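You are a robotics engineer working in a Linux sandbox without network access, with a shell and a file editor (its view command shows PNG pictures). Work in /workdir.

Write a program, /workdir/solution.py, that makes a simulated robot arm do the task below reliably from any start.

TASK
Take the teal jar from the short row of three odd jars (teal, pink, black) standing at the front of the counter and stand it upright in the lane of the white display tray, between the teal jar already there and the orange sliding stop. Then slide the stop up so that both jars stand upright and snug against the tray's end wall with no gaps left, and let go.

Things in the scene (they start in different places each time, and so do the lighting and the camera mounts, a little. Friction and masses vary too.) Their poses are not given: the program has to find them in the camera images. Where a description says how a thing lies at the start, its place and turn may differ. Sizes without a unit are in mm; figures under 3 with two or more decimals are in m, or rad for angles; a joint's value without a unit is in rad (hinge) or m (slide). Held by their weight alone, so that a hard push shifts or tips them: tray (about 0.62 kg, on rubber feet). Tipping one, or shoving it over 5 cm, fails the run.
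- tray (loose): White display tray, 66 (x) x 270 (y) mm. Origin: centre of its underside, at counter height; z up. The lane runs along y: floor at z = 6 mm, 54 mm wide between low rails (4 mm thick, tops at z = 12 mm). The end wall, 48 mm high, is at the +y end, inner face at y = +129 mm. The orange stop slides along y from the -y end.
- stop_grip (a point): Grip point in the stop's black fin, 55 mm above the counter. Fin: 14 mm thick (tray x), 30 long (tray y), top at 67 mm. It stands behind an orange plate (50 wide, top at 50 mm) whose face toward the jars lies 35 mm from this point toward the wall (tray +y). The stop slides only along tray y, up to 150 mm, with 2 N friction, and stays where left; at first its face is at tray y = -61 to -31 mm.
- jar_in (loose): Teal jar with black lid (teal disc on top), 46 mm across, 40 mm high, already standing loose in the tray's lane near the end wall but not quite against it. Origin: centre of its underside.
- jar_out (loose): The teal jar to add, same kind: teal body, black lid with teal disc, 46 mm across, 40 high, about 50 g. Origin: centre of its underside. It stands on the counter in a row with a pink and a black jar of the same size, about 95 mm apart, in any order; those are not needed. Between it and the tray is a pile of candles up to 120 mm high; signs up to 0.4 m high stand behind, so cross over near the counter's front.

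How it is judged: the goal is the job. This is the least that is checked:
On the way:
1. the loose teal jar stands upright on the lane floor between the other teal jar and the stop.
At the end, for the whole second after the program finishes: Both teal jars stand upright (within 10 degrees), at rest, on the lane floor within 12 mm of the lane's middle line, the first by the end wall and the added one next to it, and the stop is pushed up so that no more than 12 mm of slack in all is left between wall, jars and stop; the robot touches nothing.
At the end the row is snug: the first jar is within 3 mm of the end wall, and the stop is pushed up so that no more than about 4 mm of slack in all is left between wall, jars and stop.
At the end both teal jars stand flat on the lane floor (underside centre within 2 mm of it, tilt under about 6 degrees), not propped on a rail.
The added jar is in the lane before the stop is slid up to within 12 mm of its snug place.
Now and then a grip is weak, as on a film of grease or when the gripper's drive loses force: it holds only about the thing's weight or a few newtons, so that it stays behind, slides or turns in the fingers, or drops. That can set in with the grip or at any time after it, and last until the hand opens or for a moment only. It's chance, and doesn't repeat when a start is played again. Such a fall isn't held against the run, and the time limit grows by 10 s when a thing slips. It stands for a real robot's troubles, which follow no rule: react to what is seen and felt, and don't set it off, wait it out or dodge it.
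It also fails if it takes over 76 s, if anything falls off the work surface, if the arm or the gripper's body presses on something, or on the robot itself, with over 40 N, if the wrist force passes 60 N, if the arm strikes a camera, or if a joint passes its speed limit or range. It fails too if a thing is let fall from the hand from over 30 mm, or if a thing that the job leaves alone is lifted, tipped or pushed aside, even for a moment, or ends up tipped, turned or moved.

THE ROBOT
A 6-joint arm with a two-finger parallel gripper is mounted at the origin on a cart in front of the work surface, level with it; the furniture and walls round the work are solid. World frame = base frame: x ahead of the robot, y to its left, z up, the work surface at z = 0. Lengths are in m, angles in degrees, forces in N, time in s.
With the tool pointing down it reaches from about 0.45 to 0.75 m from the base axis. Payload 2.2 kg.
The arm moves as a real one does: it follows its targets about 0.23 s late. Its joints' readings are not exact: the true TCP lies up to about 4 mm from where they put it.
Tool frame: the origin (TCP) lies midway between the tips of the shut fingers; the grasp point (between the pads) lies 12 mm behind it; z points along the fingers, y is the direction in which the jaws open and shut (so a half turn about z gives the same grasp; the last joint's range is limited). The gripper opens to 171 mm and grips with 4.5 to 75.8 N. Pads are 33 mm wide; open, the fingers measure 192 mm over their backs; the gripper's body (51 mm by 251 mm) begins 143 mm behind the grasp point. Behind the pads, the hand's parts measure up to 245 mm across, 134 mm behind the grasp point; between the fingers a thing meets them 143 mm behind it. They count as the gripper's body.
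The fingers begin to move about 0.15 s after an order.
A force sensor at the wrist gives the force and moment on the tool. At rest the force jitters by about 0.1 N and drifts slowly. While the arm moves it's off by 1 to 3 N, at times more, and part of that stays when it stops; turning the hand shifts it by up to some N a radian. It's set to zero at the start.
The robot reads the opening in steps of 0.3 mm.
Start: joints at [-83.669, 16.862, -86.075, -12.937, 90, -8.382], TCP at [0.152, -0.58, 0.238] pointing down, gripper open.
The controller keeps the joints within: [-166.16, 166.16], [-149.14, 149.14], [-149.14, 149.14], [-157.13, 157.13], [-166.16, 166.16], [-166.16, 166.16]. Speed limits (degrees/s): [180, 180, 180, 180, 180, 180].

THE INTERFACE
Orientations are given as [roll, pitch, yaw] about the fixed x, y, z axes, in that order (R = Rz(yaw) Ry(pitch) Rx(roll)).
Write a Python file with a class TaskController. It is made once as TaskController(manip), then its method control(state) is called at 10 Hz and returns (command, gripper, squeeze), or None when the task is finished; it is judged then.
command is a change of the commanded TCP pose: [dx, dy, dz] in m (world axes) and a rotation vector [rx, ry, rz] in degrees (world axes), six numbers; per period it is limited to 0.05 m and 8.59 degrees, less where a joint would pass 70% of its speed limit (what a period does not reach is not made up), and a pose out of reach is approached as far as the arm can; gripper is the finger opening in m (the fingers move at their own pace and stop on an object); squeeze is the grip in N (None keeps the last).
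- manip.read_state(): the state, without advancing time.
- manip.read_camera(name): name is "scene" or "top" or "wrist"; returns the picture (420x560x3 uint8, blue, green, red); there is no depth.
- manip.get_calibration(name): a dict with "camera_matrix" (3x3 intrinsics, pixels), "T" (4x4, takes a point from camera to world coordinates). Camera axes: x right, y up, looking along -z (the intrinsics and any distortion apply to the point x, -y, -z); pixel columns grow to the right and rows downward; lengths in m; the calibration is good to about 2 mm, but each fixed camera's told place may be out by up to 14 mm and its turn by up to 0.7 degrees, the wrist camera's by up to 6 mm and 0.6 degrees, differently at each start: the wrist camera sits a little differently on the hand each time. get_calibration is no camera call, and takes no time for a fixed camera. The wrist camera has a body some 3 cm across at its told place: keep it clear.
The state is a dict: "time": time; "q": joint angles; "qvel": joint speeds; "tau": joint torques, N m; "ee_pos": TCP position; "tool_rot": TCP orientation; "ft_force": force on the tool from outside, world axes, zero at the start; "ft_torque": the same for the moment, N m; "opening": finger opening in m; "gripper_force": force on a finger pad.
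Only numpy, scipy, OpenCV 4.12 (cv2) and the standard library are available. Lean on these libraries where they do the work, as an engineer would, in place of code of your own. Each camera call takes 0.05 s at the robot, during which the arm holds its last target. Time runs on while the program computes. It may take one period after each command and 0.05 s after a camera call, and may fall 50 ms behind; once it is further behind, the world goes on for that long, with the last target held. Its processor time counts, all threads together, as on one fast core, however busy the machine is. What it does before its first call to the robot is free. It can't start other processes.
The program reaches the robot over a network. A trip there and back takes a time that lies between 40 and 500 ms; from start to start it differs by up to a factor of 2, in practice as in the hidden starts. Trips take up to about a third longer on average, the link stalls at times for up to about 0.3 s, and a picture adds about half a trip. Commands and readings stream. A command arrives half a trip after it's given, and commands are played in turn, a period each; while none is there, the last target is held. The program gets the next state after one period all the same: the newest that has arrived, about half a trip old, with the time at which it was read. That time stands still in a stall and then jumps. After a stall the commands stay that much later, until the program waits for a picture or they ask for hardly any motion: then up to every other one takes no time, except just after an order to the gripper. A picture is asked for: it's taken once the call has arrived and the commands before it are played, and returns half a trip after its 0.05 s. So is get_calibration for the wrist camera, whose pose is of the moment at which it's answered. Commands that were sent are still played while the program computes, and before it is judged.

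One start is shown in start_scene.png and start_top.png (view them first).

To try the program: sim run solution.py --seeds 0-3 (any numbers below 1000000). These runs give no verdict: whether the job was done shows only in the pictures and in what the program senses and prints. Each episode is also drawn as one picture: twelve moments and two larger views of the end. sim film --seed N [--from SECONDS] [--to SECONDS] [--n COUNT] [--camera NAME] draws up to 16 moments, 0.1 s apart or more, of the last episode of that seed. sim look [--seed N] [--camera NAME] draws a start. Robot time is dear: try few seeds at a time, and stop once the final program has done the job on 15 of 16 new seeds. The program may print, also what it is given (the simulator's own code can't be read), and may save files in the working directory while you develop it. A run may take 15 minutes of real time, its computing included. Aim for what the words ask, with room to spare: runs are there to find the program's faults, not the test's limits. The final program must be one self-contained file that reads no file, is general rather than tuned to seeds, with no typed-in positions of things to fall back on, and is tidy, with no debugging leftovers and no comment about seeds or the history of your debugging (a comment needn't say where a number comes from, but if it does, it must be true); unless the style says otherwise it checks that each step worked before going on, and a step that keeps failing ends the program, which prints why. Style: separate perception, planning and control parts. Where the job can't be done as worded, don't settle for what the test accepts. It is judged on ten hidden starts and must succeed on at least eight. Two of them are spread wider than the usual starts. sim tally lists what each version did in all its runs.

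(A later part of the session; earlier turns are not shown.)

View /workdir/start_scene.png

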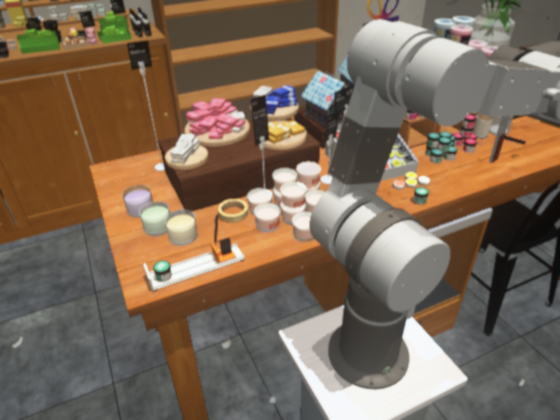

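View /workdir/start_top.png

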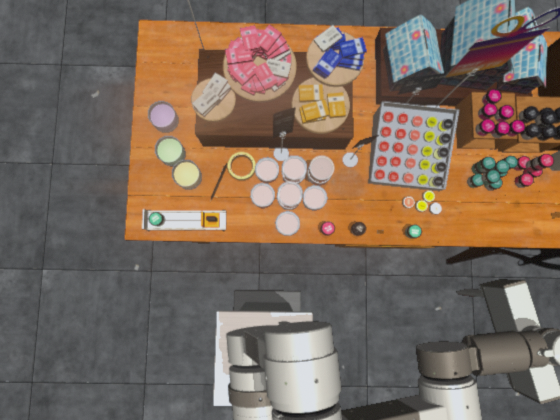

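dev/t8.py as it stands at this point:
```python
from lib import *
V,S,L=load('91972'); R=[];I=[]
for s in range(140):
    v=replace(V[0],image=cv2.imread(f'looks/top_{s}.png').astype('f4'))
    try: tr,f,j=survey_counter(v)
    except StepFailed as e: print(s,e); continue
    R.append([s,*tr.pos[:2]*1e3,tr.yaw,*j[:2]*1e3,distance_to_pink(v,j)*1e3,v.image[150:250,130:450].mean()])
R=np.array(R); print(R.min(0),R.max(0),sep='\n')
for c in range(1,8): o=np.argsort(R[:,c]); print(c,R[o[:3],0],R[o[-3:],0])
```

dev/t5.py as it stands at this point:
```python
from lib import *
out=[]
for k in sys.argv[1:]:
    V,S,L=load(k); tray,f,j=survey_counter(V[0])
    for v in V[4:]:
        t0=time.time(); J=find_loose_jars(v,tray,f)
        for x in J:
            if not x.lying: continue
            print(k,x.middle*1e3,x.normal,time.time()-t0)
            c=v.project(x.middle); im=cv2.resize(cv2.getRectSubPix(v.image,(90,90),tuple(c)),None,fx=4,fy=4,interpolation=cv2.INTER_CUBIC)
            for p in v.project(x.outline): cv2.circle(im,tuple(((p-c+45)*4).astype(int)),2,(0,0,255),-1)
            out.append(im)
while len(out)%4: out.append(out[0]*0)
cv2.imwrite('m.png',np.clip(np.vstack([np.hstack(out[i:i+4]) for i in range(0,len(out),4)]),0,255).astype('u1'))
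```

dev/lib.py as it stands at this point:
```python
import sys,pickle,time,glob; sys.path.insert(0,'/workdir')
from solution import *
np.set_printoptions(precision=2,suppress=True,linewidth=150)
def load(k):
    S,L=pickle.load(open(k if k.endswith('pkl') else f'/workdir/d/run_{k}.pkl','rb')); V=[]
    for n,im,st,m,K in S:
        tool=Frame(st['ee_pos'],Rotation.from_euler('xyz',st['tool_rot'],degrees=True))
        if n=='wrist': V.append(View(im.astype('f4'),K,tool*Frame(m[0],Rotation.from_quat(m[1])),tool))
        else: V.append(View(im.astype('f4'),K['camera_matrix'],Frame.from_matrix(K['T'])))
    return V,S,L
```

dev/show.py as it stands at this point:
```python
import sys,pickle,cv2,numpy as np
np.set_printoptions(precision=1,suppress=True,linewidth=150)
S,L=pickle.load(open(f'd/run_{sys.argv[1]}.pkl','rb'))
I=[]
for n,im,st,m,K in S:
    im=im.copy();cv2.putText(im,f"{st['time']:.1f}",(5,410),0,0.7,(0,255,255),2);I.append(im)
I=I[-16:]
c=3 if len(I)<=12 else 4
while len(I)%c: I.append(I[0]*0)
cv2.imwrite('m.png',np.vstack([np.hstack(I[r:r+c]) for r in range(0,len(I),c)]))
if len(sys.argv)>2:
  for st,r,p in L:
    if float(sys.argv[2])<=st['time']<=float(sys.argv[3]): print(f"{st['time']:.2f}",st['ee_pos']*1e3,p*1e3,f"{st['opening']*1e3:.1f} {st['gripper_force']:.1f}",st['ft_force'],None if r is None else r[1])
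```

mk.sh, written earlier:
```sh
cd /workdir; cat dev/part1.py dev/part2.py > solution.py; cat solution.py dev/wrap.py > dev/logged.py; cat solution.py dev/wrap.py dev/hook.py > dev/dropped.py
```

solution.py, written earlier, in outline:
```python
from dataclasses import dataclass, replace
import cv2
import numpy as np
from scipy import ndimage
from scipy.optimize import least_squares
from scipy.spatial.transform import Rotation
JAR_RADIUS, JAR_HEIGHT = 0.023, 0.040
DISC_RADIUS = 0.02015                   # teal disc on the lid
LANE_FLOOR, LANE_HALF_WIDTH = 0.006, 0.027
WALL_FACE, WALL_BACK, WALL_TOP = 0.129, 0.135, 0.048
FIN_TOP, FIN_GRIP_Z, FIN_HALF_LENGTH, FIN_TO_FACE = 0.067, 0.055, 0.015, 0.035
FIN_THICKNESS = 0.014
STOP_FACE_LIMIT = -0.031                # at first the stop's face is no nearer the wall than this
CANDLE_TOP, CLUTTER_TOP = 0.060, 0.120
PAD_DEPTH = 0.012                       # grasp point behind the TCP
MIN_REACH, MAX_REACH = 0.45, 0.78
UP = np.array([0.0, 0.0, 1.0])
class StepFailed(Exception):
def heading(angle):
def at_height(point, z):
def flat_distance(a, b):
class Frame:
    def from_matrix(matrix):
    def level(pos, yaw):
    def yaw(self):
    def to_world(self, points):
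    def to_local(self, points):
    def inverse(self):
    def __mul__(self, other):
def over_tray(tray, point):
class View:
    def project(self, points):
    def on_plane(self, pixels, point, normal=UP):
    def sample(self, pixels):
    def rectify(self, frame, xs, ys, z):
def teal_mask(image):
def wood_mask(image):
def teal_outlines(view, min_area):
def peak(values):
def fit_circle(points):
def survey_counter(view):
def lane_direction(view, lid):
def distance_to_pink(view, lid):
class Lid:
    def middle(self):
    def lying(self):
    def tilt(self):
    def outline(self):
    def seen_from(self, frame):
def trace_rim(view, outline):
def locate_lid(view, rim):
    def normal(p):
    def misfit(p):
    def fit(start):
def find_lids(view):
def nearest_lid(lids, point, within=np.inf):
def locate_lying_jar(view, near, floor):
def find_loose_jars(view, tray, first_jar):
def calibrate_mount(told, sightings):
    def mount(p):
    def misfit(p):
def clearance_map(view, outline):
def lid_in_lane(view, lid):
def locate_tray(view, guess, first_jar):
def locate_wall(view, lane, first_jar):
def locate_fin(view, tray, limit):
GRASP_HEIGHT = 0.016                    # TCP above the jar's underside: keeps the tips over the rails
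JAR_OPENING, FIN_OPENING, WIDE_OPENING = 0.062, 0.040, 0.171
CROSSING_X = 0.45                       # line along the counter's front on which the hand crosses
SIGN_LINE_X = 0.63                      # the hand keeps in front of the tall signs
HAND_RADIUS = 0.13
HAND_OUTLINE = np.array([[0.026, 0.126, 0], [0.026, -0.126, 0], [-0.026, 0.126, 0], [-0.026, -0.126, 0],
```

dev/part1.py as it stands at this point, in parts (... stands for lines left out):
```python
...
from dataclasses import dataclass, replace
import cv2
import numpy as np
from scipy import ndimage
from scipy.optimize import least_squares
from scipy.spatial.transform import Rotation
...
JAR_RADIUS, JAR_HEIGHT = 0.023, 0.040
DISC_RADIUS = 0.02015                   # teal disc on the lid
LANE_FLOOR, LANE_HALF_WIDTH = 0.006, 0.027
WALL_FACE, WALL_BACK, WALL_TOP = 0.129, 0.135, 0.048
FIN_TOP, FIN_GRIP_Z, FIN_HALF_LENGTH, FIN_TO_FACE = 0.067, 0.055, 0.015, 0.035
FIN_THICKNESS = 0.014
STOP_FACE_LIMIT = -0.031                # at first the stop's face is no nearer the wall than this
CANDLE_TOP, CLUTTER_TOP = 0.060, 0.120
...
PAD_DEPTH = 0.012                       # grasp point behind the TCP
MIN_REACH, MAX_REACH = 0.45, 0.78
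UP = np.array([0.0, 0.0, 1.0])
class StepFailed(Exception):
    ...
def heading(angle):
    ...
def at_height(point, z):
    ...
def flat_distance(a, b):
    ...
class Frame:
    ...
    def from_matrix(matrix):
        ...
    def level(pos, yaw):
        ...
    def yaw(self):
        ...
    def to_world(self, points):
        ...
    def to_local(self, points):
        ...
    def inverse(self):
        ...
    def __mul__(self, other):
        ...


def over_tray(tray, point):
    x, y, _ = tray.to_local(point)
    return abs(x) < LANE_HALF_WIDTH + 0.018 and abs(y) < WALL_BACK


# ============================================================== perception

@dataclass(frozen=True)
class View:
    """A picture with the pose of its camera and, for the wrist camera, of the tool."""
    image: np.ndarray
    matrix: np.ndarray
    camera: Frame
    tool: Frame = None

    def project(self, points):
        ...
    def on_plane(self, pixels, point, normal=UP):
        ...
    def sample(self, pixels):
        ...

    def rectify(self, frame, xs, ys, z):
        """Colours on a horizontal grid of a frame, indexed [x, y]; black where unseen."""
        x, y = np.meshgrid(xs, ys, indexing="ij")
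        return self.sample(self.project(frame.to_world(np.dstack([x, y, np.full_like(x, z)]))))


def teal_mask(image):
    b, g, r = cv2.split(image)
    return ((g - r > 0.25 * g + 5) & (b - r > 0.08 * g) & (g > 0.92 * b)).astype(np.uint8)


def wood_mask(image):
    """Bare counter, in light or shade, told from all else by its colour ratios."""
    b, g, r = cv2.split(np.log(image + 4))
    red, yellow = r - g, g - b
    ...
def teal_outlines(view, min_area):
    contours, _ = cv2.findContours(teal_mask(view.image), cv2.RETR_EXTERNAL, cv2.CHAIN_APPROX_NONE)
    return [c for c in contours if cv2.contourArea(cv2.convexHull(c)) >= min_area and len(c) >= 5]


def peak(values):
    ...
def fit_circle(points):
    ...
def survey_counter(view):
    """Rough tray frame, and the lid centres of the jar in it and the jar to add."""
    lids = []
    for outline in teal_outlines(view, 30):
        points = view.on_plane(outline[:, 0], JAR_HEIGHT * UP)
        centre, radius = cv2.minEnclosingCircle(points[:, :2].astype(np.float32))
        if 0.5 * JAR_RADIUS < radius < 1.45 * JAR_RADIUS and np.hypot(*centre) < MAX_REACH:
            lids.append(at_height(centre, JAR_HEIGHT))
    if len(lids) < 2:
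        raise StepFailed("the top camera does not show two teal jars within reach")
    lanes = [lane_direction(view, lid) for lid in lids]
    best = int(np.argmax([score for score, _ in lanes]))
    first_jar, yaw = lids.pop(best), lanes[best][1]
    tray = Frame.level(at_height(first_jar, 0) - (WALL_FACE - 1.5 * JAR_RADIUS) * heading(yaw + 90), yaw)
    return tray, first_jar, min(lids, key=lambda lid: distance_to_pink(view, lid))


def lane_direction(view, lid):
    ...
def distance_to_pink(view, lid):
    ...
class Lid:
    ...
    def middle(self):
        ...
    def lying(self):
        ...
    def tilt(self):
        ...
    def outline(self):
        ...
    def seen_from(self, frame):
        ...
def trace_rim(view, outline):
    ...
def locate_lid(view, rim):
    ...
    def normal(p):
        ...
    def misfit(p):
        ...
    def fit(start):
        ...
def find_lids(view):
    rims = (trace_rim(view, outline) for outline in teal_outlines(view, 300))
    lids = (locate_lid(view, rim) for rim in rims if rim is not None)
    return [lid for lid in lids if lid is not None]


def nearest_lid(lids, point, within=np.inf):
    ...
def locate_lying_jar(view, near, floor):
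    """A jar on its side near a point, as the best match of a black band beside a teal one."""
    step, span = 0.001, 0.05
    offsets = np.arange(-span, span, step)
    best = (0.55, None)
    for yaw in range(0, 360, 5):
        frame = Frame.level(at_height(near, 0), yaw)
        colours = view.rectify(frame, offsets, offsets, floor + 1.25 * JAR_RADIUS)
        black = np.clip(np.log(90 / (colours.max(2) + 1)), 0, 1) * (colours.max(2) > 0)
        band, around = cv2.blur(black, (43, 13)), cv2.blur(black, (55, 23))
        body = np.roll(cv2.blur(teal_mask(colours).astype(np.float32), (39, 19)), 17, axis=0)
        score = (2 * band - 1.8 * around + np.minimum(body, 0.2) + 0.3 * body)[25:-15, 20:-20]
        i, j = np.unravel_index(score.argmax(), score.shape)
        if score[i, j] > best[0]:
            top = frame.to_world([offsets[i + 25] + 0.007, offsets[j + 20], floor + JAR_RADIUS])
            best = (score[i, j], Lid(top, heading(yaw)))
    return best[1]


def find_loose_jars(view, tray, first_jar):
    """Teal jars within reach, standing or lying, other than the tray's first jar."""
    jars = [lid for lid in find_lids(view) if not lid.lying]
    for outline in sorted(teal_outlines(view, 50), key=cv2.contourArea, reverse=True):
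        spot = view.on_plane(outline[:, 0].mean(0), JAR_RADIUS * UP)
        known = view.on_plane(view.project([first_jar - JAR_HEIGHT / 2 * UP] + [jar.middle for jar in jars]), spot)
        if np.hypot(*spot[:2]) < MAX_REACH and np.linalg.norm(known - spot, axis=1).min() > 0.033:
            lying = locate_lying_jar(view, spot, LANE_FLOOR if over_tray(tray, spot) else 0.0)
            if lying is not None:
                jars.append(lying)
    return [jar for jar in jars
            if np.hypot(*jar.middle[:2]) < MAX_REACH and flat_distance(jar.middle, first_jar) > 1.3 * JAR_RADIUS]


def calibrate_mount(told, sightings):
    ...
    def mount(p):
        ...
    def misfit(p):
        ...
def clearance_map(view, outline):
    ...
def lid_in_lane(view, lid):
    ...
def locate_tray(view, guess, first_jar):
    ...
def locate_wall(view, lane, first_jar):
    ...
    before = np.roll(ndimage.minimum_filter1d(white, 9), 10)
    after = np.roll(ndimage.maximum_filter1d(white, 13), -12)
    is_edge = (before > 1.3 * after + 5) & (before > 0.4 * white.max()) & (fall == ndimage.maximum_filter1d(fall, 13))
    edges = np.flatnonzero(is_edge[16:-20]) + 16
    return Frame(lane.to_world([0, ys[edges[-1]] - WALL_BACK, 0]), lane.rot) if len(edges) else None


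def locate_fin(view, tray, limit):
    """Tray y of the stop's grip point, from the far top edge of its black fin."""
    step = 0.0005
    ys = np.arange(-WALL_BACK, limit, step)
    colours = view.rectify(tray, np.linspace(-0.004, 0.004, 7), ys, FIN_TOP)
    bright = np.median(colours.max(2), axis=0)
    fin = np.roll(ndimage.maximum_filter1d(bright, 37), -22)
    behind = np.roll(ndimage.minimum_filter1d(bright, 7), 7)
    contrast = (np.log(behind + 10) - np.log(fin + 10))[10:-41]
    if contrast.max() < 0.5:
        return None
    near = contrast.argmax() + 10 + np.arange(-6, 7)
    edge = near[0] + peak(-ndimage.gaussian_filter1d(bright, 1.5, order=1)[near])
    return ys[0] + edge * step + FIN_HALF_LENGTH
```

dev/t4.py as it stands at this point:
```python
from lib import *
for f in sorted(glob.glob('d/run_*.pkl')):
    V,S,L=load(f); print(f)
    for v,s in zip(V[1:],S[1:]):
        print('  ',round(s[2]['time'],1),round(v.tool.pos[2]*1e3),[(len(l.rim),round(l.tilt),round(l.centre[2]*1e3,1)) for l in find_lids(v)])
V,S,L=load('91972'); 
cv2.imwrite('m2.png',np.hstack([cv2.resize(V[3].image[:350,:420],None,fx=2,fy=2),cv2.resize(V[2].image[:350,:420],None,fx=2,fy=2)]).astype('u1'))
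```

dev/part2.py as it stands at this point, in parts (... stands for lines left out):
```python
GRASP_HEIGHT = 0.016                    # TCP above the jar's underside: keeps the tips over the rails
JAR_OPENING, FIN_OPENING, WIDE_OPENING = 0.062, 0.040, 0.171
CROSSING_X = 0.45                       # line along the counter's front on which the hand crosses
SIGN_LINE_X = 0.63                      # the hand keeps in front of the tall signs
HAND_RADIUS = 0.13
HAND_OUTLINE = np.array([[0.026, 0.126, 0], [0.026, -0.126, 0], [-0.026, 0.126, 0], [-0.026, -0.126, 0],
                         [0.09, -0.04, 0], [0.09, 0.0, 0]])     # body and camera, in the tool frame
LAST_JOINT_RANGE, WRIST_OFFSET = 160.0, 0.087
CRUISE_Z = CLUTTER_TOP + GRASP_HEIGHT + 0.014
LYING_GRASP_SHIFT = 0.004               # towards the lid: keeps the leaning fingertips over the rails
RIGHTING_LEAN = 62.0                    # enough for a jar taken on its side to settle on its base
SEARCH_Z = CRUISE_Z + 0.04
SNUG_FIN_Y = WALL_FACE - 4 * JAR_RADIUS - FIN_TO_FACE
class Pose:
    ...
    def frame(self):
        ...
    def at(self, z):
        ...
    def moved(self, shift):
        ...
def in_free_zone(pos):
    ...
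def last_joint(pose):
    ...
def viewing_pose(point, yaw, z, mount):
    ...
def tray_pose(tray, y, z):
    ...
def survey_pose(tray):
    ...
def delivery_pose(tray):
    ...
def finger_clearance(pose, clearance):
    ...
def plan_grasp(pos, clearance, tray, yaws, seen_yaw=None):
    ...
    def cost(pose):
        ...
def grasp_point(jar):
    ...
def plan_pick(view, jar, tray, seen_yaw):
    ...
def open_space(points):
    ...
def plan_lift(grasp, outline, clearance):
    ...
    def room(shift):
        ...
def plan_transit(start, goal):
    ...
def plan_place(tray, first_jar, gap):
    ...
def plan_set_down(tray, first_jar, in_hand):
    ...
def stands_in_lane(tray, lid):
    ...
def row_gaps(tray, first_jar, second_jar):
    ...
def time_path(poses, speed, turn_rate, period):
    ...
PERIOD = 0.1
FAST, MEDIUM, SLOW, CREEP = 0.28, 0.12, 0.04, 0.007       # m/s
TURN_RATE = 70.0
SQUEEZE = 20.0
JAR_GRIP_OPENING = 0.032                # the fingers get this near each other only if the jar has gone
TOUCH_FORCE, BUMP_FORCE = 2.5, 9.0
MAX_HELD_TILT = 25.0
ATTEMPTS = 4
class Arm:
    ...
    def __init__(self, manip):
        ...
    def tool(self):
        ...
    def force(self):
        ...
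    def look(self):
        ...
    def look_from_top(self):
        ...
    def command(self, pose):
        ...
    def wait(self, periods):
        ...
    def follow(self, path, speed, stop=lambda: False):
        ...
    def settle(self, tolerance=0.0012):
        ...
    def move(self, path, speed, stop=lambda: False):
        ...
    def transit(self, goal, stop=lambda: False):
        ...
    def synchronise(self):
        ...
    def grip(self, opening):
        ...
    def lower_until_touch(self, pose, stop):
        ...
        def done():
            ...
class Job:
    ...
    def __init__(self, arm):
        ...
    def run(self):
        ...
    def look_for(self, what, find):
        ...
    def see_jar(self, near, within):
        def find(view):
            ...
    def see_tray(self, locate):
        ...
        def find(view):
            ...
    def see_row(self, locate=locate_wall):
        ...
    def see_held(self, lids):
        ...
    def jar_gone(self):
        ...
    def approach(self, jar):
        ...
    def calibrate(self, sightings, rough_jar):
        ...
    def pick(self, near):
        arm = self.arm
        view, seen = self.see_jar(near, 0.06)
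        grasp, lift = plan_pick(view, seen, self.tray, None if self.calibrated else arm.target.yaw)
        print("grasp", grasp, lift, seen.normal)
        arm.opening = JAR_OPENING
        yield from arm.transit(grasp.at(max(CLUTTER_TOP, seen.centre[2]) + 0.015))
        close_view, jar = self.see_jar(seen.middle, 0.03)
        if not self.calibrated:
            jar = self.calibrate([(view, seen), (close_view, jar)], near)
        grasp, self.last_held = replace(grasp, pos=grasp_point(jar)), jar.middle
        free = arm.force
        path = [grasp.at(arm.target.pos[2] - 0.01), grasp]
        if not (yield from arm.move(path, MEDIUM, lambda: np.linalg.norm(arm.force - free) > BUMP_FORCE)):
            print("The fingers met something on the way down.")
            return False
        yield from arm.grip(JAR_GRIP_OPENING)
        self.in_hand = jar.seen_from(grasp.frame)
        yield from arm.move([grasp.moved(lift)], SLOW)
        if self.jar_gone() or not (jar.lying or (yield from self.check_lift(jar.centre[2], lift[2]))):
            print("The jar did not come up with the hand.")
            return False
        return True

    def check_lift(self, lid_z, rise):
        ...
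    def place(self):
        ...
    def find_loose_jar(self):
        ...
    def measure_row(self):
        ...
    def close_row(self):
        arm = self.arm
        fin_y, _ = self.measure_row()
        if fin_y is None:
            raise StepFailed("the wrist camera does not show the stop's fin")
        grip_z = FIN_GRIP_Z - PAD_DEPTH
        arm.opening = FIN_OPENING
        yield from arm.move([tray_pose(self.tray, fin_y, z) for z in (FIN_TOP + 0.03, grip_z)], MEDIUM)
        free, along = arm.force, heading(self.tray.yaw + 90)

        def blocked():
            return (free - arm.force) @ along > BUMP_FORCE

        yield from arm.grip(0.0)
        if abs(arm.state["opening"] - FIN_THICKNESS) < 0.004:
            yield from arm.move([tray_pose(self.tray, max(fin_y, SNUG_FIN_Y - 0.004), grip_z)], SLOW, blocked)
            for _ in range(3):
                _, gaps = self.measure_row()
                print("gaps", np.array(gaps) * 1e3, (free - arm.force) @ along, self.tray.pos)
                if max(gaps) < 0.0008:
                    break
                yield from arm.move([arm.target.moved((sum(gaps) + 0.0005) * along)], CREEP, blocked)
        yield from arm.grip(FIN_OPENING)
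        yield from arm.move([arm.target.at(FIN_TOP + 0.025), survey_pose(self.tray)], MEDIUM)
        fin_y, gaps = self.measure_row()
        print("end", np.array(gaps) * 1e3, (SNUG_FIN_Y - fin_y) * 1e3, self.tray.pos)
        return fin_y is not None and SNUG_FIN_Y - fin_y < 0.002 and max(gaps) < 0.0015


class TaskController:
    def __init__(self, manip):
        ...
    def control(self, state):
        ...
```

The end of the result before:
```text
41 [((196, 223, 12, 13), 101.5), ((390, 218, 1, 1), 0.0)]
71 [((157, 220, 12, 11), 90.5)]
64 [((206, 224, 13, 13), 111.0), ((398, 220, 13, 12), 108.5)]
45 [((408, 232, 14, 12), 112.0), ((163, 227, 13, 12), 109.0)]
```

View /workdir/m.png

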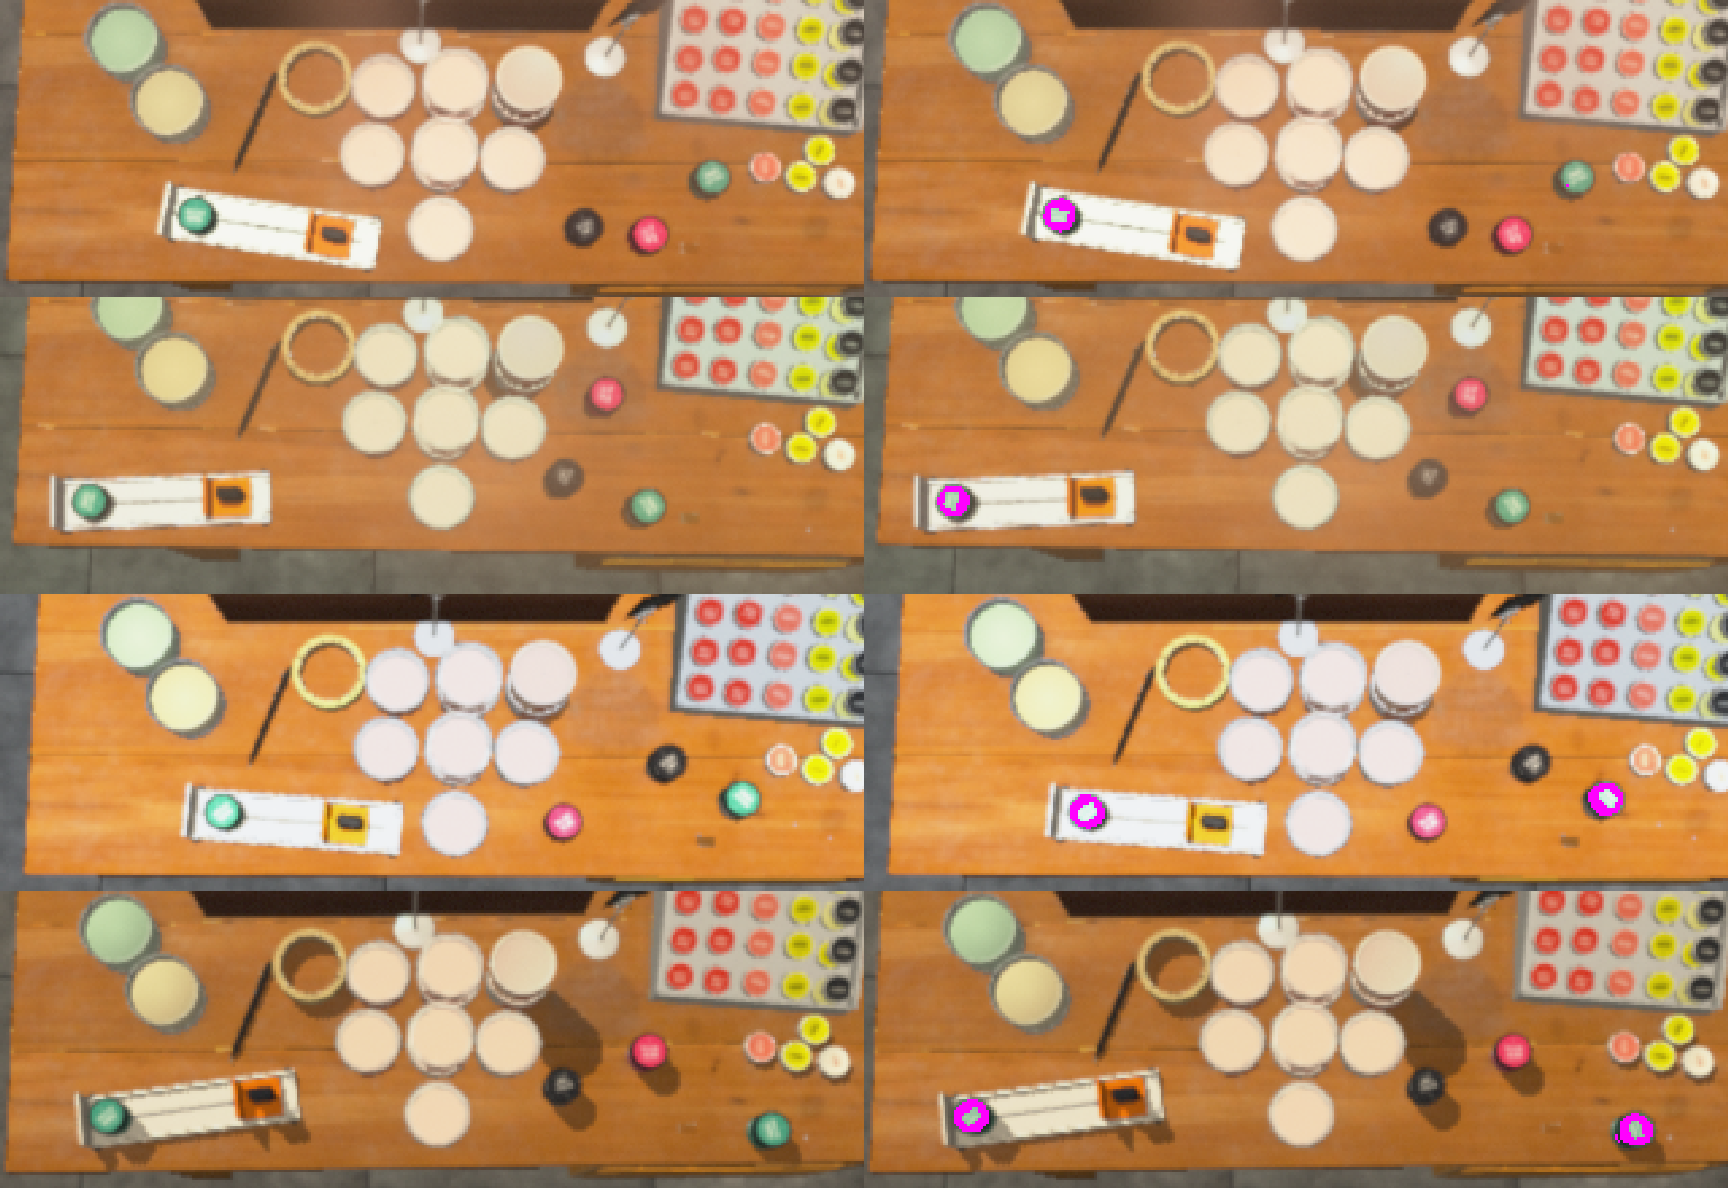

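```bash
cd /workdir; python3 - <<'E'
s=open('dev/part1.py').read()
def rep(a,b):
    global s
    assert a in s,a
    s=s.replace(a,b)
rep('''def teal_mask(image):
    b, g, r = cv2.split(image)
    return ((g - r > 0.25 * g + 5) & (b - r > 0.08 * g) & (g > 0.92 * b)).astype(np.uint8)
''','''def teal_mask(image, purity):
    b, g, r = cv2.split(image)
    return ((g - r > purity * g + 5) & (b - r > (purity - 0.17) * g) & (g > 0.92 * b)).astype(np.uint8)
''')
rep('''    contours, _ = cv2.findContours(teal_mask(view.image), cv2.RETR_EXTERNAL, cv2.CHAIN_APPROX_NONE)
    return [c for c in contours if cv2.contourArea(cv2.convexHull(c)) >= min_area and len(c) >= 5]
''','''    """Outlines of teal blobs: first the vivid ones, then all again down to those washed out by glare."""
    for purity in TEAL_PURITIES:
        contours, _ = cv2.findContours(teal_mask(view.image, purity), cv2.RETR_LIST, cv2.CHAIN_APPROX_NONE)
        outer = [c for c in contours if cv2.contourArea(c, oriented=True) <= 0]
        yield from (c for c in outer if cv2.contourArea(cv2.convexHull(c)) >= min_area)
''')
rep('''# ============================================================== perception
''','''# ============================================================== perception

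TEAL_PURITIES = (0.25, 0.13, 0.04)      # green's lead over red, as a share of green

''')
rep('''        if 0.5 * JAR_RADIUS < radius < 1.45 * JAR_RADIUS and np.hypot(*centre) < MAX_REACH:
''','''        new = all(flat_distance(centre, lid) > JAR_RADIUS for lid in lids)
        if new and 0.6 * JAR_RADIUS < radius < 1.35 * JAR_RADIUS and np.hypot(*centre) < MAX_REACH:
''')
rep('''    rims = (trace_rim(view, outline) for outline in teal_outlines(view, 300))
    lids = (locate_lid(view, rim) for rim in rims if rim is not None)
    return [lid for lid in lids if lid is not None]
''','''    lids = []
    for outline in teal_outlines(view, 300):
        middle = tuple(outline[:, 0].mean(0))
        if any(cv2.pointPolygonTest(lid.rim.astype(np.float32), middle, False) > 0 for lid in lids):
            continue
        rim = trace_rim(view, outline)
        lid = None if rim is None else locate_lid(view, rim)
        if lid is not None:
            lids.append(lid)
    return lids
''')
rep("teal_mask(colours)","teal_mask(colours, TEAL_PURITIES[1])")
rep('''    for outline in sorted(teal_outlines(view, 50), key=cv2.contourArea, reverse=True):
        spot = view.on_plane(outline[:, 0].mean(0), JAR_RADIUS * UP)
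        known = view.on_plane(view.project([first_jar - JAR_HEIGHT / 2 * UP] + [jar.middle for jar in jars]), spot)
        if np.hypot(*spot[:2]) < MAX_REACH and np.linalg.norm(known - spot, axis=1).min() > 0.033:
            lying = locate_lying_jar(view, spot, LANE_FLOOR if over_tray(tray, spot) else 0.0)
            if lying is not None:
                jars.append(lying)
    return [jar for jar in jars
            if np.hypot(*jar.middle[:2]) < MAX_REACH and flat_distance(jar.middle, first_jar) > 1.3 * JAR_RADIUS]
''','''    tried = [first_jar - JAR_HEIGHT / 2 * UP] + [jar.middle for jar in jars]
    jars = [jar for jar in jars if is_loose(jar.middle)]
    for outline in [] if jars else teal_outlines(view, 50):
        points = view.on_plane(outline[:, 0], JAR_RADIUS * UP)
        spot = points.mean(0)
        small = np.linalg.norm(points - spot, axis=1).max() < 1.5 * JAR_RADIUS
        new = np.linalg.norm(view.on_plane(view.project(tried), spot) - spot, axis=1).min() > 0.033
        if small and new and is_loose(spot):
            tried.append(spot)
            lying = locate_lying_jar(view, spot, LANE_FLOOR if over_tray(tray, spot) else 0.0)
            if lying is not None:
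                return [lying]
    return jars
''')
rep('''other than the tray's first jar."""
''','''other than the tray's first jar."""
    def is_loose(point):
        return np.hypot(*point[:2]) < MAX_REACH and flat_distance(point, first_jar) > 1.3 * JAR_RADIUS

''')
rep('''def locate_fin(view, tray, limit):
    """Tray y of the stop's grip point, from the far top edge of its black fin."""
    step = 0.0005
    ys = np.arange(-WALL_BACK, limit, step)
''','''def locate_fin(view, tray, limit):
    """Tray y of the stop's grip point; limit is the tray y at which the jars begin.

    It comes from the foot of the orange plate or, if a jar hides that, from the black fin's far top edge.
    """
    step = 0.0005
    ys = np.arange(-WALL_BACK, limit - 0.012, step)
    b, _, r = np.median(view.rectify(tray, np.linspace(-0.012, 0.012, 13), ys, LANE_FLOOR), axis=0).T
    orange = np.flatnonzero(ndimage.binary_opening(r > 2 * b + 15, np.ones(8)))
    if len(orange) and orange[-1] < len(ys) - 10 and ys[orange[-1]] > -WALL_BACK + FIN_TO_FACE + FIN_HALF_LENGTH:
        return ys[orange[-1]] - FIN_TO_FACE
''')
open('dev/part1.py','w').write(s)
E
sh dev/mk.sh; cat >> dev/t8.py <<'E'
import solution
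for P in (0.25,0.13,0.04):
    solution.TEAL_PURITIES=(P,); bad=[]
    for r in R:
        v=replace(V[0],image=cv2.imread(f'looks/top_{int(r[0])}.png').astype('f4'))
        try:
            tr,f,j=survey_counter(v)
            if np.abs(j[:2]*1e3-r[4:6]).max()>8 or np.abs(tr.pos[:2]*1e3-r[1:3]).max()>8: bad.append(-int(r[0]))
        except StepFailed: bad.append(int(r[0]))
    print(P,bad)
E
python3 dev/t8.py; python3 dev/t5.py 561_267 755_280 558_276 728_278 361_277 281_279 728_354; cat > dev/t10.py <<'E'
from lib import *
for f in sorted(glob.glob('d/run_*.pkl')):
    V,S,L=load(f); tray,fj,j=survey_counter(V[0]); o=[];T0=[]
    for v,s in zip(V[1:],S[1:]):
        t0=time.time(); l=find_lids(v); T0.append(time.time()-t0); o.append(len(l))
        l=[x for x in l if abs(x.centre[2]-.046)<.012 and x.centre[1]>.1]
        if len(l)==2 and v.tool.pos[2]>.11:
            l.sort(key=lambda x:x.centre[1]); T=locate_tray(v,tray,l[1].centre)
            if T is not None: tray=T
            o.append(round(float(locate_fin(v,tray,tray.to_local(l[0].centre)[1]-.023))*1e3,1))
    print(f,o,round(max(T0),3))
E
python3 dev/t10.py
```

```text
[   0.    428.01  120.16  -13.    409.78 -460.     51.01  123.76]
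[ 139.    522.77  359.22   13.    601.53 -138.1   227.11  159.67]
1 [98.  4. 93.] [ 76. 125.  27.]
2 [64. 83. 93.] [34. 68. 28.]
3 [  0.  40. 100.] [ 97.  50. 126.]
4 [ 68. 139. 129.] [66.  7. 89.]
5 [ 45.  40. 130.] [8. 6. 4.]
6 [103.  25.  30.] [64.  8. 15.]
7 [ 23. 110.  20.] [120. 116.  15.]
0.25 [41, 71]
0.13 []
0.04 []
755_280 [ 396.74 -137.22   23.  ] [-1.    0.09  0.  ] 0.22369861602783203
755_280 [ 397.5  -130.53   23.  ] [-0.98  0.17  0.  ] 0.21734404563903809
755_280 [ 397.8  -138.72   23.  ] [-1.  0.  0.] 0.21860408782958984
728_278 [393.49 116.38  23.  ] [-0.98  0.17  0.  ] 0.15658140182495117
728_278 [393.82 118.14  23.  ] [-0.98  0.17  0.  ] 0.18447160720825195
361_277 [478.57  -8.8   23.  ] [-1.  0.  0.] 0.17942404747009277
361_277 [477.64 -11.44  23.  ] [-1.  0.  0.] 0.18030929565429688
728_354 [392.55 114.64  23.  ] [-1.    0.09  0.  ] 0.18918991088867188
728_354 [392.85 114.28  23.  ] [-0.98  0.17  0.  ] 0.19062018394470215
728_354 [397.56 114.32  23.  ] [-1.    0.09  0.  ] 0.17171978950500488
728_354 [458.46 317.89  29.  ] [ 0.5  -0.87  0.  ] 0.3535466194152832
d/run_281_279.pkl [1, 1, 1, 0, 1, 0, 1, 0] 0.064
d/run_361_277.pkl [1, 1, 1, 0, 1, 0, 1, 0] 0.026
d/run_558_276.pkl [1, 1, 1, 0, 0, 0, 1, 0] 0.016
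d/run_561_267.pkl [1, 1, 1, 0, 0, 0, 0, 1] 0.247
d/run_56723.pkl [1, 1, 1, 3, 2, 3, -72.5, 3, -72.5, 2, 2, 3, 2.7] 0.03
d/run_728_278.pkl [1, 1, 1, 0, 1, 0, 1, 0] 0.037
d/run_728_354.pkl [1, 1, 1, 0, 0, 1, 3, 0, 2, -75.5, 2, -75.5] 0.103
d/run_755_280.pkl [1, 1, 1, 0, 0, 0, 2, 0] 0.022
d/run_755_509.pkl [1, 1, 1, 0, 0, 0, 2, 0, 2, -80.0, 2, -80.0, 2, 2, 2, 3.3] 0.212
d/run_91937.pkl [1, 1, 1, 2, 2, 2, -88.0, 2, -87.5, 2, 2, 2, 3.0] 0.024
d/run_91960.pkl [1, 1, 1, 2, 2, 2, -79.0, 2, -79.0, 2, 2, 2, 1.9] 0.023
d/run_91962.pkl [1] 0.015
d/run_91970.pkl [1, 1, 1, 2, 2, 2, -80.5, 2, -80.5, 2, 2, 2, 2.9] 0.023
d/run_91972.pkl [1, 1, 1, 2, 2, 2, -95.5, 2, -96.0, 2, 2, 2, 1.6] 0.022
d/run_91980.pkl [1, 1, 1, 1] 0.014
d/run_91989.pkl [1, 1, 1, 2, 2, 2, -95.0, 2, -95.0, 2, 2, 2, 2.3] 0.022
```

```bash
cd /workdir; python3 - <<'E'
import sys; sys.path.insert(0,'dev')
from lib import *
for k,i in (('56723',4),('56723',6),('728_354',7),('755_280',7),('561_267',8)):
    V,S,L=load(k); print(k,[(l.centre*1e3,round(l.tilt),len(l.rim)) for l in find_lids(V[i])])
s=open('dev/part1.py').read()
a="    jars = [lid for lid in find_lids(view) if not lid.lying]\n"
assert a in s
s=s.replace(a,"    jars = [lid for lid in find_lids(view) if not lid.lying and 0 < lid.middle[2] < CLUTTER_TOP]\n")
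open('dev/part1.py','w').write(s)
s=open('dev/part2.py').read()
s=s.replace("SNUG_FIN_Y - 0.004","SNUG_FIN_Y - 0.006").replace('print("grasp", grasp, lift, seen.normal)','print("grasp", grasp.yaw, lift, seen.normal)')
open('dev/part2.py','w').write(s)
E
sh dev/mk.sh; for s in 41 71 64 45 68 66; do sim run dev/logged.py --seeds $s; done
```

```text
56723 [(array([452.74, 286.06, 173.24]), 0, 60), (array([475.19, 399.92,  45.11]), 0, 60), (array([561.29, 345.39, 227.27]), 0, 29)]
56723 [(array([466.14, 342.27,  45.13]), 0, 60), (array([475.17, 399.72,  44.81]), 0, 60), (array([562.22, 349.12, 227.09]), 0, 29)]
728_354 [(array([448.2 , 331.54,  47.21]), 0, 54), (array([425.61, 308.29, 261.65]), 0, 29), (array([425.59, 308.4 , 262.04]), 0, 30)]
755_280 [(array([432.89, 314.25,  45.82]), 0, 60), (array([563.69, 292.23, 244.77]), 0, 36)]
561_267 [(array([ 525.45, -630.06,  237.3 ]), 30, 27)]
seed 41: ran (32.15 s, 0.22 s of it while the program computed)
  peaks (forces smoothed over 0.04 s; joint_speed as a share of its limit): {'wrist_N': 17.33, 'joint_speed': 0.38}
  printed:
    [3.5] grasp 52.0 [0.    0.    0.015] [0. 0. 1.]
    [18.2] early 0.0006924512809613793
    [26.9] gaps [3.5    0.2599] 2.331178365195009 [0.4516 0.1426 0.    ]
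    [28.2] gaps [-0.      0.3161] 5.58563565893236 [0.4516 0.1426 0.    ]
    [30.8] end [-0.25    0.2171] -0.4994510578107958 [0.4516 0.1422 0.    ]
    [30.8] log 235_281 mount corr [-0.3262 -0.2228  2.8486]
    [30.8] grip events [(23.9, 20.0, 14.0)]
seed 41 drawn, picture: /workdir/pics/film_26_41.png
1 run
seed 71: ran (46.2 s, 0.27 s of it while the program computed)
  peaks (forces smoothed over 0.04 s; joint_speed as a share of its limit): {'wrist_N': 12.96, 'joint_speed': 0.39}
  printed:
    [3.5] grasp 92.0 [0.    0.    0.015] [0. 0. 1.]
    [13.6] The jar did not come up with the hand.
    [16.9] found [ 0.4388 -0.3306  0.0204] [0. 0. 1.]
    [18.2] grasp 92.0 [0.    0.    0.015] [0. 0. 1.]
    [31.8] early 0.00014974288688339443
    [40.9] gaps [3.25   0.4201] 2.562903252481104 [0.4424 0.2841 0.    ]
    [42.0] gaps [-0.      0.3548] 3.8046686464692367 [0.4424 0.2843 0.    ]
    [44.8] end [-0.      0.3156] -0.05603554844856029 [0.4424 0.2852 0.    ]
    [44.8] log 779_410 mount corr [ 2.3329 -0.2233 -2.1272]
    [44.8] grip events [(9.9, 5.2, 45.8)]
seed 71 drawn, picture: /workdir/pics/film_27_71.png
1 run
seed 64: ran (35.24 s)
  peaks (forces smoothed over 0.04 s; joint_speed as a share of its limit): {'wrist_N': 12.94, 'joint_speed': 0.39}
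  printed:
    [3.4] grasp 84.0 [0.    0.    0.015] [0. 0. 1.]
    [21.4] early 0.0010720538500805718
    [30.1] gaps [2.5    0.5322] 2.4556310675780426 [0.4524 0.1333 0.    ]
    [31.1] gaps [0.     0.4933] 2.7963177999363293 [0.4525 0.1339 0.    ]
    [33.9] end [0.     0.4167] 0.34286502003670616 [0.4525 0.1341 0.    ]
    [33.9] log 443_303 mount corr [ 1.3308  1.5852 -6.8482]
    [33.9] grip events []
seed 64 drawn, picture: /workdir/pics/film_28_64.png
1 run
seed 45: ran (35.17 s, 0.1 s of it while the program computed)
  peaks (forces smoothed over 0.04 s; joint_speed as a share of its limit): {'wrist_N': 12.11, 'joint_speed': 0.38}
  printed:
    [3.4] grasp 96.0 [0.    0.    0.015] [0. 0. 1.]
    [20.2] early -0.001070833364300059
    [29.7] gaps [4.     0.1203] 2.327473090954594 [0.4626 0.2422 0.    ]
    [31.0] gaps [-0.25   0.107] 3.536587752690922 [0.4626 0.2421 0.    ]
    [33.8] end [0.     0.1073] -0.5909598842263192 [0.4624 0.2431 0.    ]
    [33.8] log 396_304 mount corr [ 2.7266  0.0726 -2.0146]
    [33.8] grip events []
seed 45 drawn, picture: /workdir/pics/film_29_45.png
1 run
seed 68: ran (31.67 s, 0.05 s of it while the program computed)
  peaks (forces smoothed over 0.04 s; joint_speed as a share of its limit): {'wrist_N': 10.63, 'joint_speed': 0.38}
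  printed:
    [3.1] grasp 4.0 [0.    0.    0.015] [0. 0. 1.]
    [17.9] early -0.0010022390661868046
    [26.8] gaps [2.5    0.4178] 2.2274685942072936 [0.4625 0.3344 0.    ]
    [27.9] gaps [-0.25    0.3874] 3.8016225639707004 [0.4625 0.3344 0.    ]
    [30.3] end [-0.      0.2908] 0.36207404732704895 [0.4625 0.3354 0.    ]
    [30.3] log 062_282 mount corr [ 0.075  -0.0744  0.5632]
    [30.3] grip events [(23.7, 20.0, 14.0)]
seed 68 drawn, picture: /workdir/pics/film_30_68.png
1 run
seed 66: ran (36.67 s, 0.05 s of it while the program computed)
  peaks (forces smoothed over 0.04 s; joint_speed as a share of its limit): {'wrist_N': 14.29, 'joint_speed': 0.36}
  printed:
    [3.8] grasp -172.0 [0.    0.    0.015] [0. 0. 1.]
    [20.6] early 0.003029786903801592
    [28.9] gaps [2.25   0.9175] 2.065473139568704 [0.4675 0.2171 0.    ]
    [29.8] gaps [0.25   0.8555] 4.783792098509643 [0.4675 0.2173 0.    ]
    [32.1] gaps [0.25   0.8347] 5.142830487941162 [0.4674 0.2185 0.    ]
    [35.3] end [-0.      0.5687] 0.6649515032768338 [0.4671 0.2215 0.    ]
    [35.3] log 044_327 mount corr [ 0.0545  4.0414 -6.06  ]
    [35.3] grip events [(26.1, 20.0, 14.0)]
seed 66 drawn, picture: /workdir/pics/film_31_66.png
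1 run
```

```bash
cd /workdir; python3 dev/show.py 779_410 9.3 14.2;  python3 dev/t4.py | grep -A12 044_327; python3 dev/show.py 044_327
```

View /workdir/m.png

```text
9.40 [ 437.6 -331.5   15.6] [ 437.5 -331.5   15.5] 61.9 0.0 [-0.2  0.3  0.2] 0.032
9.49 [ 437.5 -331.4   15.6] [ 437.5 -331.5   15.5] 61.9 0.0 [-0.1  0.4  0.2] 0.032
9.59 [ 437.5 -331.4   15.5] [ 437.5 -331.5   15.5] 54.3 0.0 [-0.2  0.4  0.2] 0.032
9.68 [ 437.5 -331.4   15.5] [ 437.5 -331.5   19.3] 45.4 20.0 [-0.   0.5  0.4] 0.032
9.79 [ 437.5 -331.4   15.5] [ 437.5 -331.5   23. ] 45.4 20.0 [-0.2  0.5  0.4] 0.032
9.90 [ 437.5 -331.4   15.5] [ 437.5 -331.5   26.8] 45.8 5.2 [-0.2  0.3  0.3] 0.032
10.00 [ 437.4 -331.3   15.5] [ 437.5 -331.5   30.5] 45.8 3.3 [ 0.  -0.2  0.3] 0.032
10.10 [ 436.8 -330.7   16.9] [ 437.5 -331.5   30.5] 45.8 3.3 [-0.   0.1 -0.8] 0.032
10.20 [ 436.9 -330.8   20.4] [ 437.5 -331.5   30.5] 45.8 3.3 [-0.2  0.3 -0.5] 0.032
10.30 [ 437.  -331.    24.2] [ 437.5 -331.5   30.5] 45.8 3.3 [-0.6  0.6 -0.8] 0.032
10.40 [ 437.6 -331.5   27.9] [ 437.5 -331.5   30.5] 45.8 3.3 [-0.2 -0.  -0.3] 0.032
10.50 [ 437.6 -331.6   29.5] [ 437.5 -331.5   30.5] 45.8 3.3 [-0.1  0.2 -0.2] 0.032
10.59 [ 437.4 -331.3   29.8] [ 437.5 -331.5   30.5] 45.8 3.3 [-0.2  0.3 -0.5] 0.032
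10.70 [ 437.3 -331.2   29.9] [ 437.5 -331.5   27.1] 45.8 3.3 [-0.2  0.3 -0.3] 0.032
11.04 [ 437.4 -331.3   30.3] [ 437.5 -331.5   27.4] 45.8 3.3 [-0.4  0.2 -0.4] 0.032
11.14 [ 437.4 -331.4   30.4] [ 437.5 -331.5   30.9] 45.8 3.3 [-0.3  0.3 -0.3] 0.032
11.23 [ 437.7 -331.6   30.3] [ 437.5 -331.5   34.3] 45.8 3.3 [-0.3  0.5  0.3] 0.032
11.33 [ 437.9 -331.8   29.2] [ 437.5 -331.5   33.6] 45.8 3.3 [-0.5 -0.1  0.2] 0.032
11.44 [ 437.6 -331.6   28.7] [ 437.5 -331.5   33. ] 45.8 3.3 [-0.5 -0.1 -0.4] 0.032
11.53 [ 437.1 -331.    29.5] [ 437.5 -331.5   32.3] 45.8 3.3 [-0.7  0.4 -0.9] 0.032
11.64 [ 437.5 -331.3   32.2] [ 437.5 -331.5   31.6] 45.4 3.3 [-0.5  0.   0.1] 0.032
11.72 [ 437.6 -331.5   33. ] [ 437.5 -331.5   31. ] 45.4 3.3 [-0.2 -0.   0.1] 0.032
11.84 [ 437.6 -331.4   33. ] [ 437.5 -331.5   30.3] 45.4 3.3 [-0.2 -0.1  0.3] 0.032
11.94 [ 437.6 -331.4   32.8] [ 437.5 -331.5   29.6] 45.4 3.3 [-0.3  0.2  0.6] 0.032
12.03 [ 437.6 -331.4   32.2] [ 437.5 -331.5   29. ] 45.4 3.3 [-0.4  0.2  0.5] 0.032
12.13 [ 437.6 -331.5   31.4] [ 437.5 -331.5   28.3] 45.8 3.3 [-0.6  0.3  0.6] 0.032
12.24 [ 437.7 -331.6   30.7] [ 437.5 -331.5   27.6] 45.8 3.3 [-0.5  0.3  0.4] 0.032
12.34 [ 437.8 -331.7   30.1] [ 437.5 -331.5   27. ] 45.8 3.3 [-0.8  0.3  0.4] 0.032
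12.43 [ 437.8 -331.7   29.5] [ 437.5 -331.5   26.3] 45.8 3.3 [-0.2  0.1  0.5] 0.032
12.54 [ 437.7 -331.5   28.7] [ 437.5 -331.5   26.3] 45.8 3.3 [-0.3  0.   0.4] 0.032
12.64 [ 437.7 -331.4   28. ] [ 437.5 -331.5   26.3] 45.8 3.3 [-0.  -0.1  0.6] 0.032
12.73 [ 437.6 -331.4   27.4] [ 437.5 -331.5   26.3] 45.8 3.3 [-0.2  0.1  0.4] 0.032
12.80 [ 437.6 -331.3   26.9] [ 437.5 -331.5   26.3] 45.8 3.3 [-0.2  0.1  0.2] 0.032
12.94 [ 437.5 -331.3   26.4] [ 437.5 -331.5   26.3] 45.8 3.3 [-0.2 -0.   0.4] 0.032
13.03 [ 437.5 -331.3   26.3] [ 437.5 -331.5   26.3] 45.8 3.3 [-0.3  0.2  0.5] 0.032
13.14 [ 437.5 -331.3   26.3] [ 437.5 -331.5   26.3] 45.8 3.3 [-0.3  0.2  0.4] 0.032
13.23 [ 437.5 -331.3   26.3] [ 437.5 -331.5   26.3] 45.8 3.3 [-0.3  0.2  0.5] 0.032
13.33 [ 437.5 -331.3   26.2] [ 437.5 -331.5   26.3] 45.8 3.3 [-0.4  0.   0.5] 0.032
13.44 [ 437.5 -331.3   26.2] [ 437.5 -331.5   26.3] 45.8 3.3 [-0.4  0.1  0.4] 0.032
13.53 [ 437.5 -331.3   26.2] [ 437.5 -331.5   26.2] 45.8 3.3 [-0.4  0.   0.5] 0.032
13.64 [ 437.5 -331.3   26.2] [ 437.5 -331.5   26.2] 45.8 3.3 [-0.3  0.   0.6] 0.062
13.74 [ 437.5 -331.3   26.2] [ 437.5 -331.5   26.2] 45.8 3.3 [-0.1  0.1  0.4] 0.062
13.83 [ 437.5 -331.3   26.2] [ 437.5 -331.5   26.2] 45.8 3.3 [-0.3  0.   0.5] 0.062
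13.94 [ 437.5 -331.3   26.2] [ 437.5 -331.5   26.2] 46.1 0.0 [-0.2 -0.1  0.3] 0.062
14.03 [ 437.4 -331.2   26. ] [ 437.5 -331.5   26.2] 54.6 0.0 [0.  0.1 0. ] 0.062
14.14 [ 437.4 -331.2   26. ] [ 437.5 -331.5   31.2] 61.3 0.0 [-0.   0.1  0.2] 0.062
d/run_044_327.pkl
   3.8 161 [(60, 0, np.float64(33.9))]
   6.9 135 [(60, 0, np.float64(33.1))]
   10.9 30 [(60, 0, np.float64(56.6))]
   17.6 105 [(60, 0, np.float64(132.0)), (60, 0, np.float64(49.4))]
   19.3 46 [(60, 0, np.float64(73.4)), (60, 0, np.float64(49.0))]
   23.5 150 [(60, 0, np.float64(48.3)), (60, 0, np.float64(49.7))]
   23.6 150 [(60, 0, np.float64(48.2)), (60, 0, np.float64(49.5))]
   28.9 43 [(60, 0, np.float64(49.0)), (60, 0, np.float64(49.7)), (37, 57, np.float64(175.7))]
   29.8 43 [(60, 0, np.float64(49.0)), (60, 0, np.float64(49.5)), (37, 56, np.float64(175.5))]
   32.1 43 [(60, 0, np.float64(48.9)), (60, 0, np.float64(49.6)), (37, 57, np.float64(175.5))]
   35.3 150 [(60, 0, np.float64(49.2)), (60, 0, np.float64(49.5))]
d/run_062_282.pkl
```

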